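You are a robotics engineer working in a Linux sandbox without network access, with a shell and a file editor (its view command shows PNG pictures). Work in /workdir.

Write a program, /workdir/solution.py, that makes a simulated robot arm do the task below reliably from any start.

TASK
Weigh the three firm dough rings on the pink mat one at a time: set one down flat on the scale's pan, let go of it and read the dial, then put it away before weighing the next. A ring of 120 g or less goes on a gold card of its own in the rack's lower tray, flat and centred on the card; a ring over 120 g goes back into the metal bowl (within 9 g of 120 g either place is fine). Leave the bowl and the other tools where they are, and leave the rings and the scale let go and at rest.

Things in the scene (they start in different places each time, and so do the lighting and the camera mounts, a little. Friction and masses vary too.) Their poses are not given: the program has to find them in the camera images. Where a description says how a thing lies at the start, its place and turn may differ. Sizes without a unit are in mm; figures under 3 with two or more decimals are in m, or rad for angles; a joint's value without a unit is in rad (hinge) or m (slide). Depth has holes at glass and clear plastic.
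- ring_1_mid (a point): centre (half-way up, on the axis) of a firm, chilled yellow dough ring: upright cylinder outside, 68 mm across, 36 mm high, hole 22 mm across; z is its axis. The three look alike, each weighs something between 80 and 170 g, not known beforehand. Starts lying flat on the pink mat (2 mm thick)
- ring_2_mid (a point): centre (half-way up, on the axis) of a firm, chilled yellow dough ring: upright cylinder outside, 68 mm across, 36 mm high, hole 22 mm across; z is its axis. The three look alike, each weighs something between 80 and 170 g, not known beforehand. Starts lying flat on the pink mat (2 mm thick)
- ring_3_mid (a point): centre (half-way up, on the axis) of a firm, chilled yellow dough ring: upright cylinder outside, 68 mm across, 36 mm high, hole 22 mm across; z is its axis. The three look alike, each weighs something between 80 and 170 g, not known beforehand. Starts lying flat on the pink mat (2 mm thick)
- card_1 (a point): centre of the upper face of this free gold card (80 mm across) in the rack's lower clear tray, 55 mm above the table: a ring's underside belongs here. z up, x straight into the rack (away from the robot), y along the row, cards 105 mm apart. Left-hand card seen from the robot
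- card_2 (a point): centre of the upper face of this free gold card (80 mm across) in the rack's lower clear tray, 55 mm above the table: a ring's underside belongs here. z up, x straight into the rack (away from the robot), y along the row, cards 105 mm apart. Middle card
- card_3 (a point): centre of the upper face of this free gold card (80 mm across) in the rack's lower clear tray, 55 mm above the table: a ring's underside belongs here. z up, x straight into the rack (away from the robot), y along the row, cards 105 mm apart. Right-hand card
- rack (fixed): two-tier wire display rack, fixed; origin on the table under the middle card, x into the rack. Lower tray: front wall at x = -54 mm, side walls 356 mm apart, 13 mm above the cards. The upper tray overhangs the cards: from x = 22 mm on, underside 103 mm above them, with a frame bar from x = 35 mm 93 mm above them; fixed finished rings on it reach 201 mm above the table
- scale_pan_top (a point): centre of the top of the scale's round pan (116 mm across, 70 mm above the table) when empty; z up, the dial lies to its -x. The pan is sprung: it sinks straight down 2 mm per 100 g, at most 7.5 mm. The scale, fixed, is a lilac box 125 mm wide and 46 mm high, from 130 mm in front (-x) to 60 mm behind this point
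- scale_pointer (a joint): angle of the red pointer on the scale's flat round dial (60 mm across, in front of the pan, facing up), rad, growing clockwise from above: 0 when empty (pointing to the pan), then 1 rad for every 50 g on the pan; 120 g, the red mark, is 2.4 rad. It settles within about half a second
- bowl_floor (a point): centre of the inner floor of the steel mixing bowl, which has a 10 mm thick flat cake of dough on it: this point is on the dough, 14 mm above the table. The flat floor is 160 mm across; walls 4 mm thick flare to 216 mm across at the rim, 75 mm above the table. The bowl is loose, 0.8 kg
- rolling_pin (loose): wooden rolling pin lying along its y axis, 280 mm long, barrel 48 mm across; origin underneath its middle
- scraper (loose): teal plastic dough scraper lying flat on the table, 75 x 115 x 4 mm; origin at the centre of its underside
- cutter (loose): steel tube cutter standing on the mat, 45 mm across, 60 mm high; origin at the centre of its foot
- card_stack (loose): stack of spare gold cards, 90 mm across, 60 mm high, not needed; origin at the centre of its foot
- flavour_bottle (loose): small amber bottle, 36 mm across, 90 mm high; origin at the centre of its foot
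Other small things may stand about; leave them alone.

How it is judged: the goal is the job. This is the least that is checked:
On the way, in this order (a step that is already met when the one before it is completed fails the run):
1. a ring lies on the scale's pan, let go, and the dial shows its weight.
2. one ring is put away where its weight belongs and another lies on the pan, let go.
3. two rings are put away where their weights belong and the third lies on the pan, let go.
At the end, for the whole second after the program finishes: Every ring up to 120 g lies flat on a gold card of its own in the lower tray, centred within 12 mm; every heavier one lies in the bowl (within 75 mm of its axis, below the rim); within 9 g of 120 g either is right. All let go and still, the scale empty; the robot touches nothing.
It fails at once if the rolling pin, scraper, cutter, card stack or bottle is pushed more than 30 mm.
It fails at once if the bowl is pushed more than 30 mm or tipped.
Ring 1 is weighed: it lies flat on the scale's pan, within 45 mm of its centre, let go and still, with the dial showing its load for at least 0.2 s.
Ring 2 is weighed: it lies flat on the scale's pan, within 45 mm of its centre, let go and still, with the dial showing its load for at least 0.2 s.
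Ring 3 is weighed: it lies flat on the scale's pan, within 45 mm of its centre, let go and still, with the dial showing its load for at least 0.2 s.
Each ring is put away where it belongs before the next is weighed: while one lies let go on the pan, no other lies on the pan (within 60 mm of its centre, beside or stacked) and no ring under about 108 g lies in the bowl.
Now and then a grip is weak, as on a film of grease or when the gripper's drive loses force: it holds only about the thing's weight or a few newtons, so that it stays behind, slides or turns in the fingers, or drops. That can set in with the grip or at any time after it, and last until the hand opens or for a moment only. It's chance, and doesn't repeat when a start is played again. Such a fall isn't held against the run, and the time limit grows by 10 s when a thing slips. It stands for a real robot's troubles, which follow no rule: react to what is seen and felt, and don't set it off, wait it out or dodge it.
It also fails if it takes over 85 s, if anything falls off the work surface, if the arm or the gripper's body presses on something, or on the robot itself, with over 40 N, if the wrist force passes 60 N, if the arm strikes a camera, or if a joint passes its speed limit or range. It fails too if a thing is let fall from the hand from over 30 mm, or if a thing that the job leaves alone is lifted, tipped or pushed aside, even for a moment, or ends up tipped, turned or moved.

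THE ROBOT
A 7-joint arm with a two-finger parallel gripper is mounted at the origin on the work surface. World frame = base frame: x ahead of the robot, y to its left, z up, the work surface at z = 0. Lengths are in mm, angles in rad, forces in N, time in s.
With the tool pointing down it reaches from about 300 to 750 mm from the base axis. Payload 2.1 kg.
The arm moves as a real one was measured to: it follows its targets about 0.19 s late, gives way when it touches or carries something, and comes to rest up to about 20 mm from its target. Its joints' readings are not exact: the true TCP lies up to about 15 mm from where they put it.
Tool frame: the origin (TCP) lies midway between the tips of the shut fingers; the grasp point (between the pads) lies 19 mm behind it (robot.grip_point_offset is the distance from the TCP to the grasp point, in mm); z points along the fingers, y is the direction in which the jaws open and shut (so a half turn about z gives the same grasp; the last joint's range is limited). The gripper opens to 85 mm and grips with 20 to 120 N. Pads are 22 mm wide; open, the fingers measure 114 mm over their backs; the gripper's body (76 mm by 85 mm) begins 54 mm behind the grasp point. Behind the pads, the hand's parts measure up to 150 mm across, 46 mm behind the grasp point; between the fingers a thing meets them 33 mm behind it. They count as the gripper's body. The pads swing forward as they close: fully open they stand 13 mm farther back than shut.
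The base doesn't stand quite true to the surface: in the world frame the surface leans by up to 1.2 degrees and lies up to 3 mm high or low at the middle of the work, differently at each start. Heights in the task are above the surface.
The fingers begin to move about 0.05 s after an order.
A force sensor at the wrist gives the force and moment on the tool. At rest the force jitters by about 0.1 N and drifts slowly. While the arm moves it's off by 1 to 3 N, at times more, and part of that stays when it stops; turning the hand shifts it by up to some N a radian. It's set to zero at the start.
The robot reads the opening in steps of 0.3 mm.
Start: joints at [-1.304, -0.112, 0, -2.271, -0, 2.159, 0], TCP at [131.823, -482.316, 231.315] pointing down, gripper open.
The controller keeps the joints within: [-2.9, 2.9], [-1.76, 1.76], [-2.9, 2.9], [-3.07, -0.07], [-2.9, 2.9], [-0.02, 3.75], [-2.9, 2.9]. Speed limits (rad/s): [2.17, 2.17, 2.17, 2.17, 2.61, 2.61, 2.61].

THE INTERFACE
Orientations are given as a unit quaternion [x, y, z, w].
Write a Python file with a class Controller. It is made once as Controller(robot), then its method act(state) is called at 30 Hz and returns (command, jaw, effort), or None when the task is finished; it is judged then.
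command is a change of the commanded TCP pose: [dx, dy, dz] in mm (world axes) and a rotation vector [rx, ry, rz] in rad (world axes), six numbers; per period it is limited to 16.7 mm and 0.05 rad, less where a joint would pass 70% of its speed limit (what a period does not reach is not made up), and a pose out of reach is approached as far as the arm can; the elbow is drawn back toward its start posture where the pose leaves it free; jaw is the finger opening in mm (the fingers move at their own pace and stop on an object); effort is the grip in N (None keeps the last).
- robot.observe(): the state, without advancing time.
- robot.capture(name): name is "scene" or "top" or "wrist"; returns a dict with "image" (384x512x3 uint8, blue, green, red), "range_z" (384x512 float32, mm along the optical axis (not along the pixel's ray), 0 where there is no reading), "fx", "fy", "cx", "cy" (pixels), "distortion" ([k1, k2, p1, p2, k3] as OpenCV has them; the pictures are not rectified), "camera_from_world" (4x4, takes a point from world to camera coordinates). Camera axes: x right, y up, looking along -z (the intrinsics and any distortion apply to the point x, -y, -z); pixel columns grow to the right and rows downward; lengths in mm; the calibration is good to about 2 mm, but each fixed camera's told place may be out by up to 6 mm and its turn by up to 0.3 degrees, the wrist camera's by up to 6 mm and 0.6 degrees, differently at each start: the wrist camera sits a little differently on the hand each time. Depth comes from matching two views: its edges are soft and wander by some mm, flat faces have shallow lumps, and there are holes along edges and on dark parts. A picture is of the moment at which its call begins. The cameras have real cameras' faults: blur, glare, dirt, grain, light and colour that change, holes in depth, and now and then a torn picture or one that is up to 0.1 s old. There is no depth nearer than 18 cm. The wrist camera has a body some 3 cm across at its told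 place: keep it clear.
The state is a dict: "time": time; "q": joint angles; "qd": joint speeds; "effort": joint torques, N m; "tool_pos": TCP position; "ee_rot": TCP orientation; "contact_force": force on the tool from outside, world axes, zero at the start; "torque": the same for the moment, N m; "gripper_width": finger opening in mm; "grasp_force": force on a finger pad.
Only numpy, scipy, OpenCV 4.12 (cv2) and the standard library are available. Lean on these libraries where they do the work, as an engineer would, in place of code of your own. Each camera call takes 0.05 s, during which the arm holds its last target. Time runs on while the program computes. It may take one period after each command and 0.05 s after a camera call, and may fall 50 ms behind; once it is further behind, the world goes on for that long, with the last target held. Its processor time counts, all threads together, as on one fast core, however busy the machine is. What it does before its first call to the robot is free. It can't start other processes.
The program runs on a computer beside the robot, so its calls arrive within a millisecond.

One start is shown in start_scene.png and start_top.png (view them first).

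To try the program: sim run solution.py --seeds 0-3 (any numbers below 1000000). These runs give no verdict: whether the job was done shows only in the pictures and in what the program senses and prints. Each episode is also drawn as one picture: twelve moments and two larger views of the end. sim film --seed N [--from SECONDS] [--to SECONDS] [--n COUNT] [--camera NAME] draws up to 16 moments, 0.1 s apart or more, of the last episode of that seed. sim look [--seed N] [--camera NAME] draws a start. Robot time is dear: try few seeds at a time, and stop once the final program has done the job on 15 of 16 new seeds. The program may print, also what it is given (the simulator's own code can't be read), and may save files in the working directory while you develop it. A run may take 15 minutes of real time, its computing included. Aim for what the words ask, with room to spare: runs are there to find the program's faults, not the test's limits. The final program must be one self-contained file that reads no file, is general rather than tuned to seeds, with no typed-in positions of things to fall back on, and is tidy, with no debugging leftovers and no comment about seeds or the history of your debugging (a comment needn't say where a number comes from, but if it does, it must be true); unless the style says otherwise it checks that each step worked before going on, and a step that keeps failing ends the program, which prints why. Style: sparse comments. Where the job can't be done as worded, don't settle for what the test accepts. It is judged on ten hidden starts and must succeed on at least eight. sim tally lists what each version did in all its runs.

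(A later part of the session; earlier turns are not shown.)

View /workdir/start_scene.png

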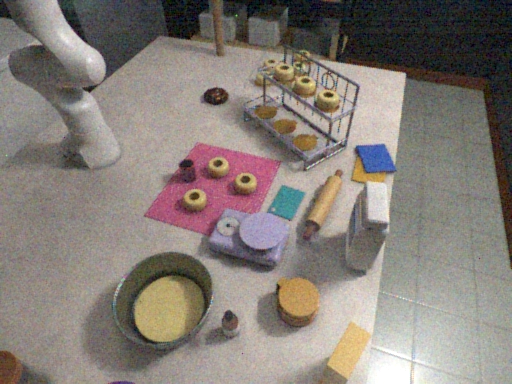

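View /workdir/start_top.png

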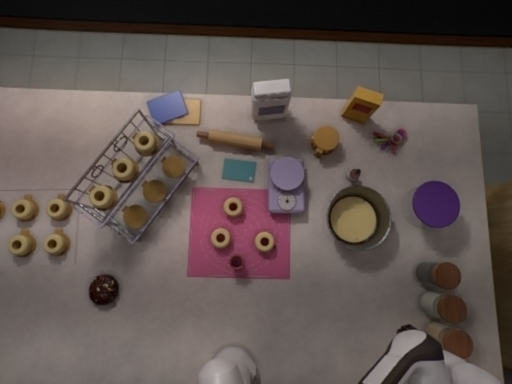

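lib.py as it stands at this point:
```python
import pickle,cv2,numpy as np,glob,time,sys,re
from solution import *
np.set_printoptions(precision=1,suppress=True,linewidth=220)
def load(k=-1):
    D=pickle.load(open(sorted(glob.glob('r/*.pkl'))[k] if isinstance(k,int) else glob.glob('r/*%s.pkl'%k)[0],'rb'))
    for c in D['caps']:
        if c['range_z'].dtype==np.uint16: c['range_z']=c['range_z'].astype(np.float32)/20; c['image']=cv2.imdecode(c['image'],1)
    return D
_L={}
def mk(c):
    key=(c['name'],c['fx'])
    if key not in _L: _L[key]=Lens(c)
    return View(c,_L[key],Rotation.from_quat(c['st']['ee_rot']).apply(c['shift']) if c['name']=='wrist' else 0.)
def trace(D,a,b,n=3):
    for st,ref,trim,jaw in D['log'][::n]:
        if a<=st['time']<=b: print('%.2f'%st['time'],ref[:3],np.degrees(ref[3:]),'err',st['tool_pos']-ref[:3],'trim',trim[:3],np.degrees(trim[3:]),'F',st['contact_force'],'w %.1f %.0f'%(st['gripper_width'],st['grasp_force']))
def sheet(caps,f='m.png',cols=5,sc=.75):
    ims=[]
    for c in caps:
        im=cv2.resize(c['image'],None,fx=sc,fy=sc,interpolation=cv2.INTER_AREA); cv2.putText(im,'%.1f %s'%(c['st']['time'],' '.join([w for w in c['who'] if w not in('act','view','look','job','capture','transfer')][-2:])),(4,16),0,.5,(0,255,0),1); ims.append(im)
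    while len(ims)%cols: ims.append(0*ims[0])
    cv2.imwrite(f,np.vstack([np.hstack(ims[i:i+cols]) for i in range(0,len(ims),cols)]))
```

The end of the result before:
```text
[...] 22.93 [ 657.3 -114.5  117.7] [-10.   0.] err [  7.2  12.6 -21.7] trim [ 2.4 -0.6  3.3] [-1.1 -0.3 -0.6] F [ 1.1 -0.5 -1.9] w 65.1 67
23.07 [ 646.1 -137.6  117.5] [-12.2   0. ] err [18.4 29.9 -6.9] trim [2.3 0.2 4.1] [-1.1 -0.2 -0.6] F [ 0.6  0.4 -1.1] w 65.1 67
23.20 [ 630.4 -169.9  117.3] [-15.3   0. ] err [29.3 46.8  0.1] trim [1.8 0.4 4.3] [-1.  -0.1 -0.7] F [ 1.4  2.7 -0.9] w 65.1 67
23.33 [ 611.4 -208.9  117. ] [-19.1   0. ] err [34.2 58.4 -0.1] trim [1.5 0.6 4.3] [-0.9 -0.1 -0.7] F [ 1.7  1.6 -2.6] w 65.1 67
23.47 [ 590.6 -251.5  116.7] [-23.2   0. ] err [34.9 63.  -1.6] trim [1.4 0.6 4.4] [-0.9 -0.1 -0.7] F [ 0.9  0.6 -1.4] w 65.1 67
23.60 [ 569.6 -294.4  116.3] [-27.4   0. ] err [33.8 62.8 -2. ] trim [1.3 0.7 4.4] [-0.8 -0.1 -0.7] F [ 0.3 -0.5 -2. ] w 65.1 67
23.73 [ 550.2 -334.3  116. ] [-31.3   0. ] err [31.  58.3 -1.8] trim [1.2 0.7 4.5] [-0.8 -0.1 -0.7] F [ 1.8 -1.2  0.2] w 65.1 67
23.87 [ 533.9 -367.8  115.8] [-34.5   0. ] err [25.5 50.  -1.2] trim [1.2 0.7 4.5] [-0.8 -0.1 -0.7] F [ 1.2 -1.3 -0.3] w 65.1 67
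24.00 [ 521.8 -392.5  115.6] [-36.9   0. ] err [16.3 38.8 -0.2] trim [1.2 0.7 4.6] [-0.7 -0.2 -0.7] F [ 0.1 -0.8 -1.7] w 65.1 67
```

```bash
cd /workdir; cat > ik.py <<'E'
from lib import *
np.set_printoptions(precision=2)
DH=[(0,333,0),(0,0,-90),(0,316,90),(82.5,0,90),(-82.5,384,-90),(0,0,90),(88,0,90)]
st=load(-1)['log'][0][0]; Q0=np.array([-1.304,-.112,0,-2.271,0,2.159,0]); LIM=np.array([2.17]*4+[2.61]*3)
def fk(q):
    T=np.eye(4); Z=[];O=[]
    for (a,d,al),t in zip(DH,q):
        M=np.eye(4); M[:3,:3]=Rotation.from_euler('XZ',[np.radians(al),t]).as_matrix(); M[:3,3]=[a,-np.sin(np.radians(al))*d,np.cos(np.radians(al))*d]; T=T@M; Z.append(T[:3,2]);O.append(T[:3,3])
    p=T[:3,3]+280.4*T[:3,2]; return p,T[:3,:3],np.r_[np.cross(Z,p-np.array(O)).T/1000,np.array(Z).T]
OFF=fk(st['q'])[1].T@Rotation.from_quat(st['ee_rot']).as_matrix()
def go(q,a,b,T,g=.3):
    mx=np.zeros(7)
    for u in np.linspace(0,1,int(T*30)):
        r=a+(b-a)*(1-np.cos(np.pi*u))/2; q0=q
        for it in range(2):
            p,R,J=fk(q); e=np.r_[(r[:3]-p)/1000,Rotation.from_matrix(attitude(r)@(R@OFF).T).as_rotvec()]; P=np.linalg.pinv(J)
            q=q+P@e+(it==0)*g/30*(np.eye(7)-P@J)@((Q0-q)*[0,0,1,0,0,0,0])
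        mx=np.maximum(mx,abs(q-q0)*30/LIM)
    return q,mx.max()
pan=np.array([680,-187,92.]); s=np.r_[st['tool_pos'],-1.304,0]
q1,_=go(Q0,s,pose_for(pan,bearing(pan),0),3)
for th in (28,33,40):
  t=np.radians(th); a=pose_for(pan,bearing(pan),t); q2,_=go(q1,pose_for(pan,bearing(pan),0),a,1); print('tilt',th,q2)
  for head in (48,60):
    for card in range(3):
        rack=np.r_[545,270,62,np.radians(head)]; c=card_centres(rack)[card]+18*UP; need=np.degrees(rack[3]-bearing(c))
        for psi in (0,np.clip(need-6,0,24)):
            b=pose_for(c,rack[3]-np.radians(psi),t); h=backed(b,125)
            q3,m=go(q2,raised(a,40),h,flat_dist(a,h)*1.57/370) if 0 else go(go(q2,a,raised(a,40),.5)[0],raised(a,40),h,flat_dist(a,h)*1.57/370); q4,m2=go(q3,h,b,.8)
            print('  head',head,'card',card,'need %.0f psi %.0f'%(need,psi),'speed %.2f %.2f'%(m,m2),q3[[0,2,4,5]],q4[[0,2,4,5]])
E
python3 ik.py
```

```text
tilt 28 [-0.47  0.53  0.16 -2.04 -0.43  3.05  0.33]
  head 48 card 0 need 12 psi 0 speed 2.84 3.11 [-1.69  2.21 -0.17  3.01] [ 0.14  0.44 -0.03  3.27]
  head 48 card 0 need 12 psi 6 speed 1.88 5.27 [-0.42  1.15  1.03  2.85] [ 0.38  0.17 -0.31  3.29]
  head 48 card 1 need 22 psi 0 speed 0.92 1.27 [-1.39  1.74 -0.04  2.94] [-0.24  0.62 -0.17  3.17]
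  head 48 card 1 need 22 psi 16 speed 0.82 1.94 [-0.51  1.03  0.64  2.96] [ 0.19  0.18 -0.41  3.24]
  head 48 card 2 need 30 psi 0 speed 0.65 0.62 [-1.11  1.3  -0.08  2.83] [-0.47  0.7  -0.26  3.02]
  head 48 card 2 need 30 psi 24 speed 0.37 0.67 [-0.56  0.85  0.05  2.99] [ 0.    0.23 -0.44  3.16]
  head 60 card 0 need 25 psi 0 speed 1.31 1.42 [-1.56  1.98 -0.27  2.92] [-0.31  0.8  -0.18  3.22]
  head 60 card 0 need 25 psi 19 speed 2.50 4.64 [-0.4   1.12  1.16  2.79] [0.32 0.27 0.01 3.32]
  head 60 card 1 need 34 psi 0 speed 0.81 0.81 [-1.29  1.58 -0.15  2.82] [-0.48  0.82 -0.26  3.06]
  head 60 card 1 need 34 psi 24 speed 1.04 2.22 [-0.68  1.19  0.81  2.91] [ 0.09  0.3  -0.22  3.23]
  head 60 card 2 need 41 psi 0 speed 0.64 0.44 [-1.01  1.22 -0.18  2.68] [-0.55  0.8  -0.3   2.87]
  head 60 card 2 need 41 psi 24 speed 0.47 0.60 [-0.8   1.07 -0.02  2.92] [-0.2   0.46 -0.31  3.09]
tilt 33 [-0.36  0.53  0.03 -2.09 -0.48  3.2   0.41]
  head 48 card 0 need 12 psi 0 speed 1.17 2.52 [-1.49  1.86 -0.85  3.12] [ 0.16  0.36 -0.28  3.42]
  head 48 card 0 need 12 psi 6 speed 1.47 4.48 [-1.59  1.98 -1.03  3.13] [0.28 0.34 0.08 3.45]
  head 48 card 1 need 22 psi 0 speed 0.89 1.12 [-1.36  1.58 -0.6   3.04] [-0.31  0.59 -0.56  3.29]
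  head 48 card 1 need 22 psi 16 speed 1.27 3.32 [-1.53  1.81 -0.71  3.16] [ 0.26  0.14 -0.21  3.4 ]
  head 48 card 2 need 30 psi 0 speed 0.83 0.64 [-1.25  1.37 -0.49  2.91] [-0.6   0.77 -0.56  3.11]
  head 48 card 2 need 30 psi 24 speed 0.64 1.37 [-0.94  1.17 -0.28  3.15] [ 0.11  0.11 -0.45  3.32]
  head 60 card 0 need 25 psi 0 speed 0.99 1.28 [-1.47  1.75 -0.78  2.99] [-0.31  0.69 -0.63  3.35]
  head 60 card 0 need 25 psi 19 speed 1.61 4.95 [-1.73  2.08 -1.13  3.11] [0.11 0.54 0.26 3.49]
  head 60 card 1 need 34 psi 0 speed 0.85 0.70 [-1.33  1.52 -0.6   2.87] [-0.62  0.87 -0.66  3.13]
  head 60 card 1 need 34 psi 24 speed 1.07 2.28 [-1.46  1.73 -0.65  3.15] [ 0.12  0.24 -0.31  3.39]
  head 60 card 2 need 41 psi 0 speed 0.82 0.45 [-1.17  1.33 -0.49  2.73] [-0.7   0.92 -0.56  2.92]
  head 60 card 2 need 41 psi 24 speed 0.66 0.81 [-1.03  1.22 -0.41  3.06] [-0.25  0.47 -0.51  3.22]
tilt 40 [-0.15  0.57 -0.21 -2.15 -0.44  3.43  0.45]
  head 48 card 0 need 12 psi 0 speed 0.27 0.73 [ 0.03  0.23 -1.11  3.55] [ 0.32  0.15 -0.39  3.65]
  head 48 card 0 need 12 psi 6 speed 0.29 0.58 [ 0.24  0.15 -0.68  3.51] [ 0.42  0.15 -0.15  3.67]
  head 48 card 1 need 22 psi 0 speed 0.50 0.93 [-0.49  0.51 -1.7   3.56] [-0.05  0.25 -0.87  3.55]
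  head 48 card 1 need 22 psi 16 speed 0.28 0.45 [ 0.17  0.08 -0.65  3.48] [ 0.35  0.03 -0.24  3.62]
  head 48 card 2 need 30 psi 0 speed 1.13 0.60 [-1.34  1.34 -1.06  2.96] [-0.72  0.8  -1.18  3.19]
  head 48 card 2 need 30 psi 24 speed 0.25 0.39 [ 0.01  0.1  -0.72  3.43] [ 0.25 -0.05 -0.39  3.55]
  head 60 card 0 need 25 psi 0 speed 0.46 0.77 [-0.35  0.44 -1.67  3.66] [-0.    0.31 -0.87  3.61]
  head 60 card 0 need 25 psi 19 speed 0.30 0.62 [ 0.22  0.14 -0.7   3.53] [ 0.36  0.19 -0.12  3.71]
  head 60 card 1 need 34 psi 0 speed 1.29 0.61 [-1.38  1.44 -1.13  2.86] [-0.75  0.9  -1.37  3.16]
  head 60 card 1 need 34 psi 24 speed 0.27 0.62 [-0.02  0.18 -0.97  3.5 ] [ 0.27  0.06 -0.39  3.61]
  head 60 card 2 need 41 psi 0 speed 1.21 0.40 [-1.29  1.37 -0.9   2.73] [-0.87  1.04 -0.99  2.93]
  head 60 card 2 need 41 psi 24 speed 0.72 1.31 [-1.01  1.05 -1.2   3.24] [-0.05  0.17 -0.94  3.47]
```

```bash
cd /workdir; cat > ik2.py <<'E'
from lib import *
np.set_printoptions(precision=2)
DH=[(0,333,0),(0,0,-90),(0,316,90),(82.5,0,90),(-82.5,384,-90),(0,0,90),(88,0,90)]
Q0=np.array([-1.304,-.112,0,-2.271,0,2.159,0]); LIM=np.array([2.17]*4+[2.61]*3)
CS=[(a,d,np.cos(np.radians(al)),np.sin(np.radians(al))) for a,d,al in DH]
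def fk(q):
    T=np.eye(4); Z=[];O=[]
    for (a,d,c,s),t in zip(CS,q):
        ct,st=np.cos(t),np.sin(t)
        T=T@np.array([[ct,-st,0,a],[st*c,ct*c,-s,-s*d],[st*s,ct*s,c,c*d],[0,0,0,1]]); Z.append(T[:3,2]);O.append(T[:3,3])
    p=T[:3,3]+280.4*T[:3,2]; return p,T[:3,:3],np.r_[np.cross(Z,p-np.array(O)).T/1000,np.array(Z).T]
def rv(M): return .5*np.array([M[2,1]-M[1,2],M[0,2]-M[2,0],M[1,0]-M[0,1]])
def ik(q,pt,Rt,g,w,lam=1e-3):
    for it in range(2):
        p,R,J=fk(q); e=np.r_[(pt-p)/1000,rv(Rt@R.T)]; P=J.T@np.linalg.inv(J@J.T+lam**2*np.eye(6))
        q=q+P@e+(it==0)*g/30*(np.eye(7)-P@J)@((Q0-q)*w)
    return q
if __name__=='__main__':
  Ls=[load(k)['log'] for k in ('8006','9843','20348')]
  print(fk(Ls[0][0][0]['q'])[1].T@Rotation.from_quat(Ls[0][0][0]['ee_rot']).as_matrix())
  Ps=[[fk(l[0]['q'])[:2] for l in L] for L in Ls]
  for w in ([1]*7,[0,0,1,0,0,0,0],[0,0,1,0,1,0,0],[0,0,0,0,1,0,0]):
    for g in (0,.3,1,3,10):
        r=[]
        for L,P in zip(Ls,Ps):
            q=L[0][0]['q']; E=[]
            for l,(p,R) in zip(L,P): q=ik(q,p,R,g,np.array(w)); E.append(q-l[0]['q'])
            r.append(np.sqrt(np.mean(np.square(E))))
        print(w,g,np.round(r,3).tolist())
  for l in Ls[0][::45]: print(round(l[0]['time']),l[0]['q'])
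E
python3 ik2.py
```

```text
[[ 1.  0. -0.]
 [-0.  1. -0.]
 [ 0.  0.  1.]]
[1, 1, 1, 1, 1, 1, 1] 0 [0.453, 0.335, 0.336]
[1, 1, 1, 1, 1, 1, 1] 0.3 [0.246, 0.23, 0.214]
[1, 1, 1, 1, 1, 1, 1] 1 [0.215, 0.208, 0.204]
[1, 1, 1, 1, 1, 1, 1] 3 [0.207, 0.202, 0.201]
[1, 1, 1, 1, 1, 1, 1] 10 [0.204, 0.2, 0.2]
[0, 0, 1, 0, 0, 0, 0] 0 [0.453, 0.335, 0.336]
[0, 0, 1, 0, 0, 0, 0] 0.3 [0.094, 0.137, 0.082]
[0, 0, 1, 0, 0, 0, 0] 1 [0.054, 0.046, 0.05]
[0, 0, 1, 0, 0, 0, 0] 3 [0.125, 0.129, 0.18]
[0, 0, 1, 0, 0, 0, 0] 10 [0.148, 0.162, 0.336]
[0, 0, 1, 0, 1, 0, 0] 0 [0.453, 0.335, 0.336]
[0, 0, 1, 0, 1, 0, 0] 0.3 [0.082, 0.074, 0.046]
[0, 0, 1, 0, 1, 0, 0] 1 [0.022, 0.039, 0.021]
[0, 0, 1, 0, 1, 0, 0] 3 [0.058, 0.089, 0.045]
[0, 0, 1, 0, 1, 0, 0] 10 [0.087, 0.111, 0.058]
[0, 0, 0, 0, 1, 0, 0] 0 [0.453, 0.335, 0.336]
[0, 0, 0, 0, 1, 0, 0] 0.3 [0.232, 0.191, 0.113]
[0, 0, 0, 0, 1, 0, 0] 1 [0.151, 0.134, 0.059]
[0, 0, 0, 0, 1, 0, 0] 3 [0.124, 0.13, 0.034]
[0, 0, 0, 0, 1, 0, 0] 10 [0.109, 0.13, 0.033]
0 [-1.3  -0.1   0.   -2.27  0.    2.16 -0.  ]
2 [-0.78 -0.48  0.29 -2.64  0.14  2.16 -0.11]
3 [-0.36 -0.26  0.34 -2.45  0.11  2.2  -0.1 ]
5 [-0.26  0.2   0.18 -2.23 -0.05  2.43  0.05]
6 [-0.15  0.41  0.07 -2.25 -0.06  2.65  0.39]
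8 [-0.2   0.33  0.01 -2.   -0.03  2.35  0.17]
9 [-0.28  0.63  0.01 -1.57 -0.01  2.19 -0.07]
11 [-0.28  0.69  0.01 -1.54 -0.01  2.21 -0.09]
12 [-0.29  0.48  0.01 -1.64 -0.01  2.12 -0.09]
14 [-0.29  0.39  0.02 -2.17  0.06  3.06 -0.09]
16 [-0.26  0.47 -0.01 -2.14  0.06  3.13 -0.04]
17 [-0.26  0.46  0.01 -2.08  0.03  3.09 -0.04]
19 [-0.75  0.35  1.   -2.24  0.23  2.78 -1.08]
20 [-0.32  0.62  0.63 -2.01  0.2   2.87 -1.1 ]
22 [-0.38  0.48  0.66 -2.06  0.38  2.8  -1.21]
23 [-0.32  0.19  0.51 -2.24  0.54  2.68 -1.21]
25 [-0.39 -0.08  0.19 -2.58  0.05  2.51 -0.05]
26 [-0.32  0.09  0.11 -2.59 -0.02  2.68  0.02]
28 [-0.27  0.21  0.06 -2.58 -0.05  2.8   0.03]
29 [-0.28  0.55  0.02 -1.63 -0.03  2.2  -0.06]
31 [-0.29  0.68  0.02 -1.53 -0.01  2.19 -0.08]
32 [-0.29  0.7   0.02 -1.52 -0.01  2.22 -0.08]
34 [-0.29  0.48  0.01 -1.65 -0.01  2.12 -0.08]
35 [-0.28  0.63  0.01 -1.53  0.    2.16 -0.  ]
37 [-0.28  0.7   0.01 -1.52  0.    2.22 -0.  ]
38 [-0.54  0.53 -0.11 -1.73  0.04  2.24 -0.02]
40 [-0.59  0.66 -0.05 -1.68  0.05  2.35 -0.03]
41 [-0.61  0.65 -0.03 -1.65  0.05  2.32 -0.04]
43 [-0.56  0.4   0.03 -1.92 -0.    2.31 -0.03]
45 [-0.13  0.    0.27 -2.49 -0.02  2.47  0.02]
46 [-0.01  0.16  0.15 -2.49 -0.05  2.65  0.04]
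48 [ 0.06  0.28  0.08 -2.47 -0.08  2.75  0.05]
49 [-0.17  0.46 -0.09 -1.76  0.04  2.24 -0.1 ]
51 [-0.23  0.65 -0.05 -1.54  0.04  2.17 -0.11]
52 [-0.25  0.7  -0.03 -1.52  0.04  2.22 -0.11]
54 [-0.25  0.48 -0.03 -1.65  0.02  2.12 -0.11]
55 [-0.25  0.61 -0.03 -1.54  0.02  2.16 -0.02]
57 [-0.25  0.7  -0.02 -1.52  0.02  2.22 -0.01]
58 [-0.28  0.55 -0.09 -1.66  0.03  2.2   0.29]
60 [-0.4   0.35 -0.18 -2.01  0.08  2.36  0.97]
61 [-0.49  0.52 -0.09 -2.    0.1   2.51  0.97]
63 [-0.52  0.32 -0.07 -1.97  0.04  2.3   0.99]
```

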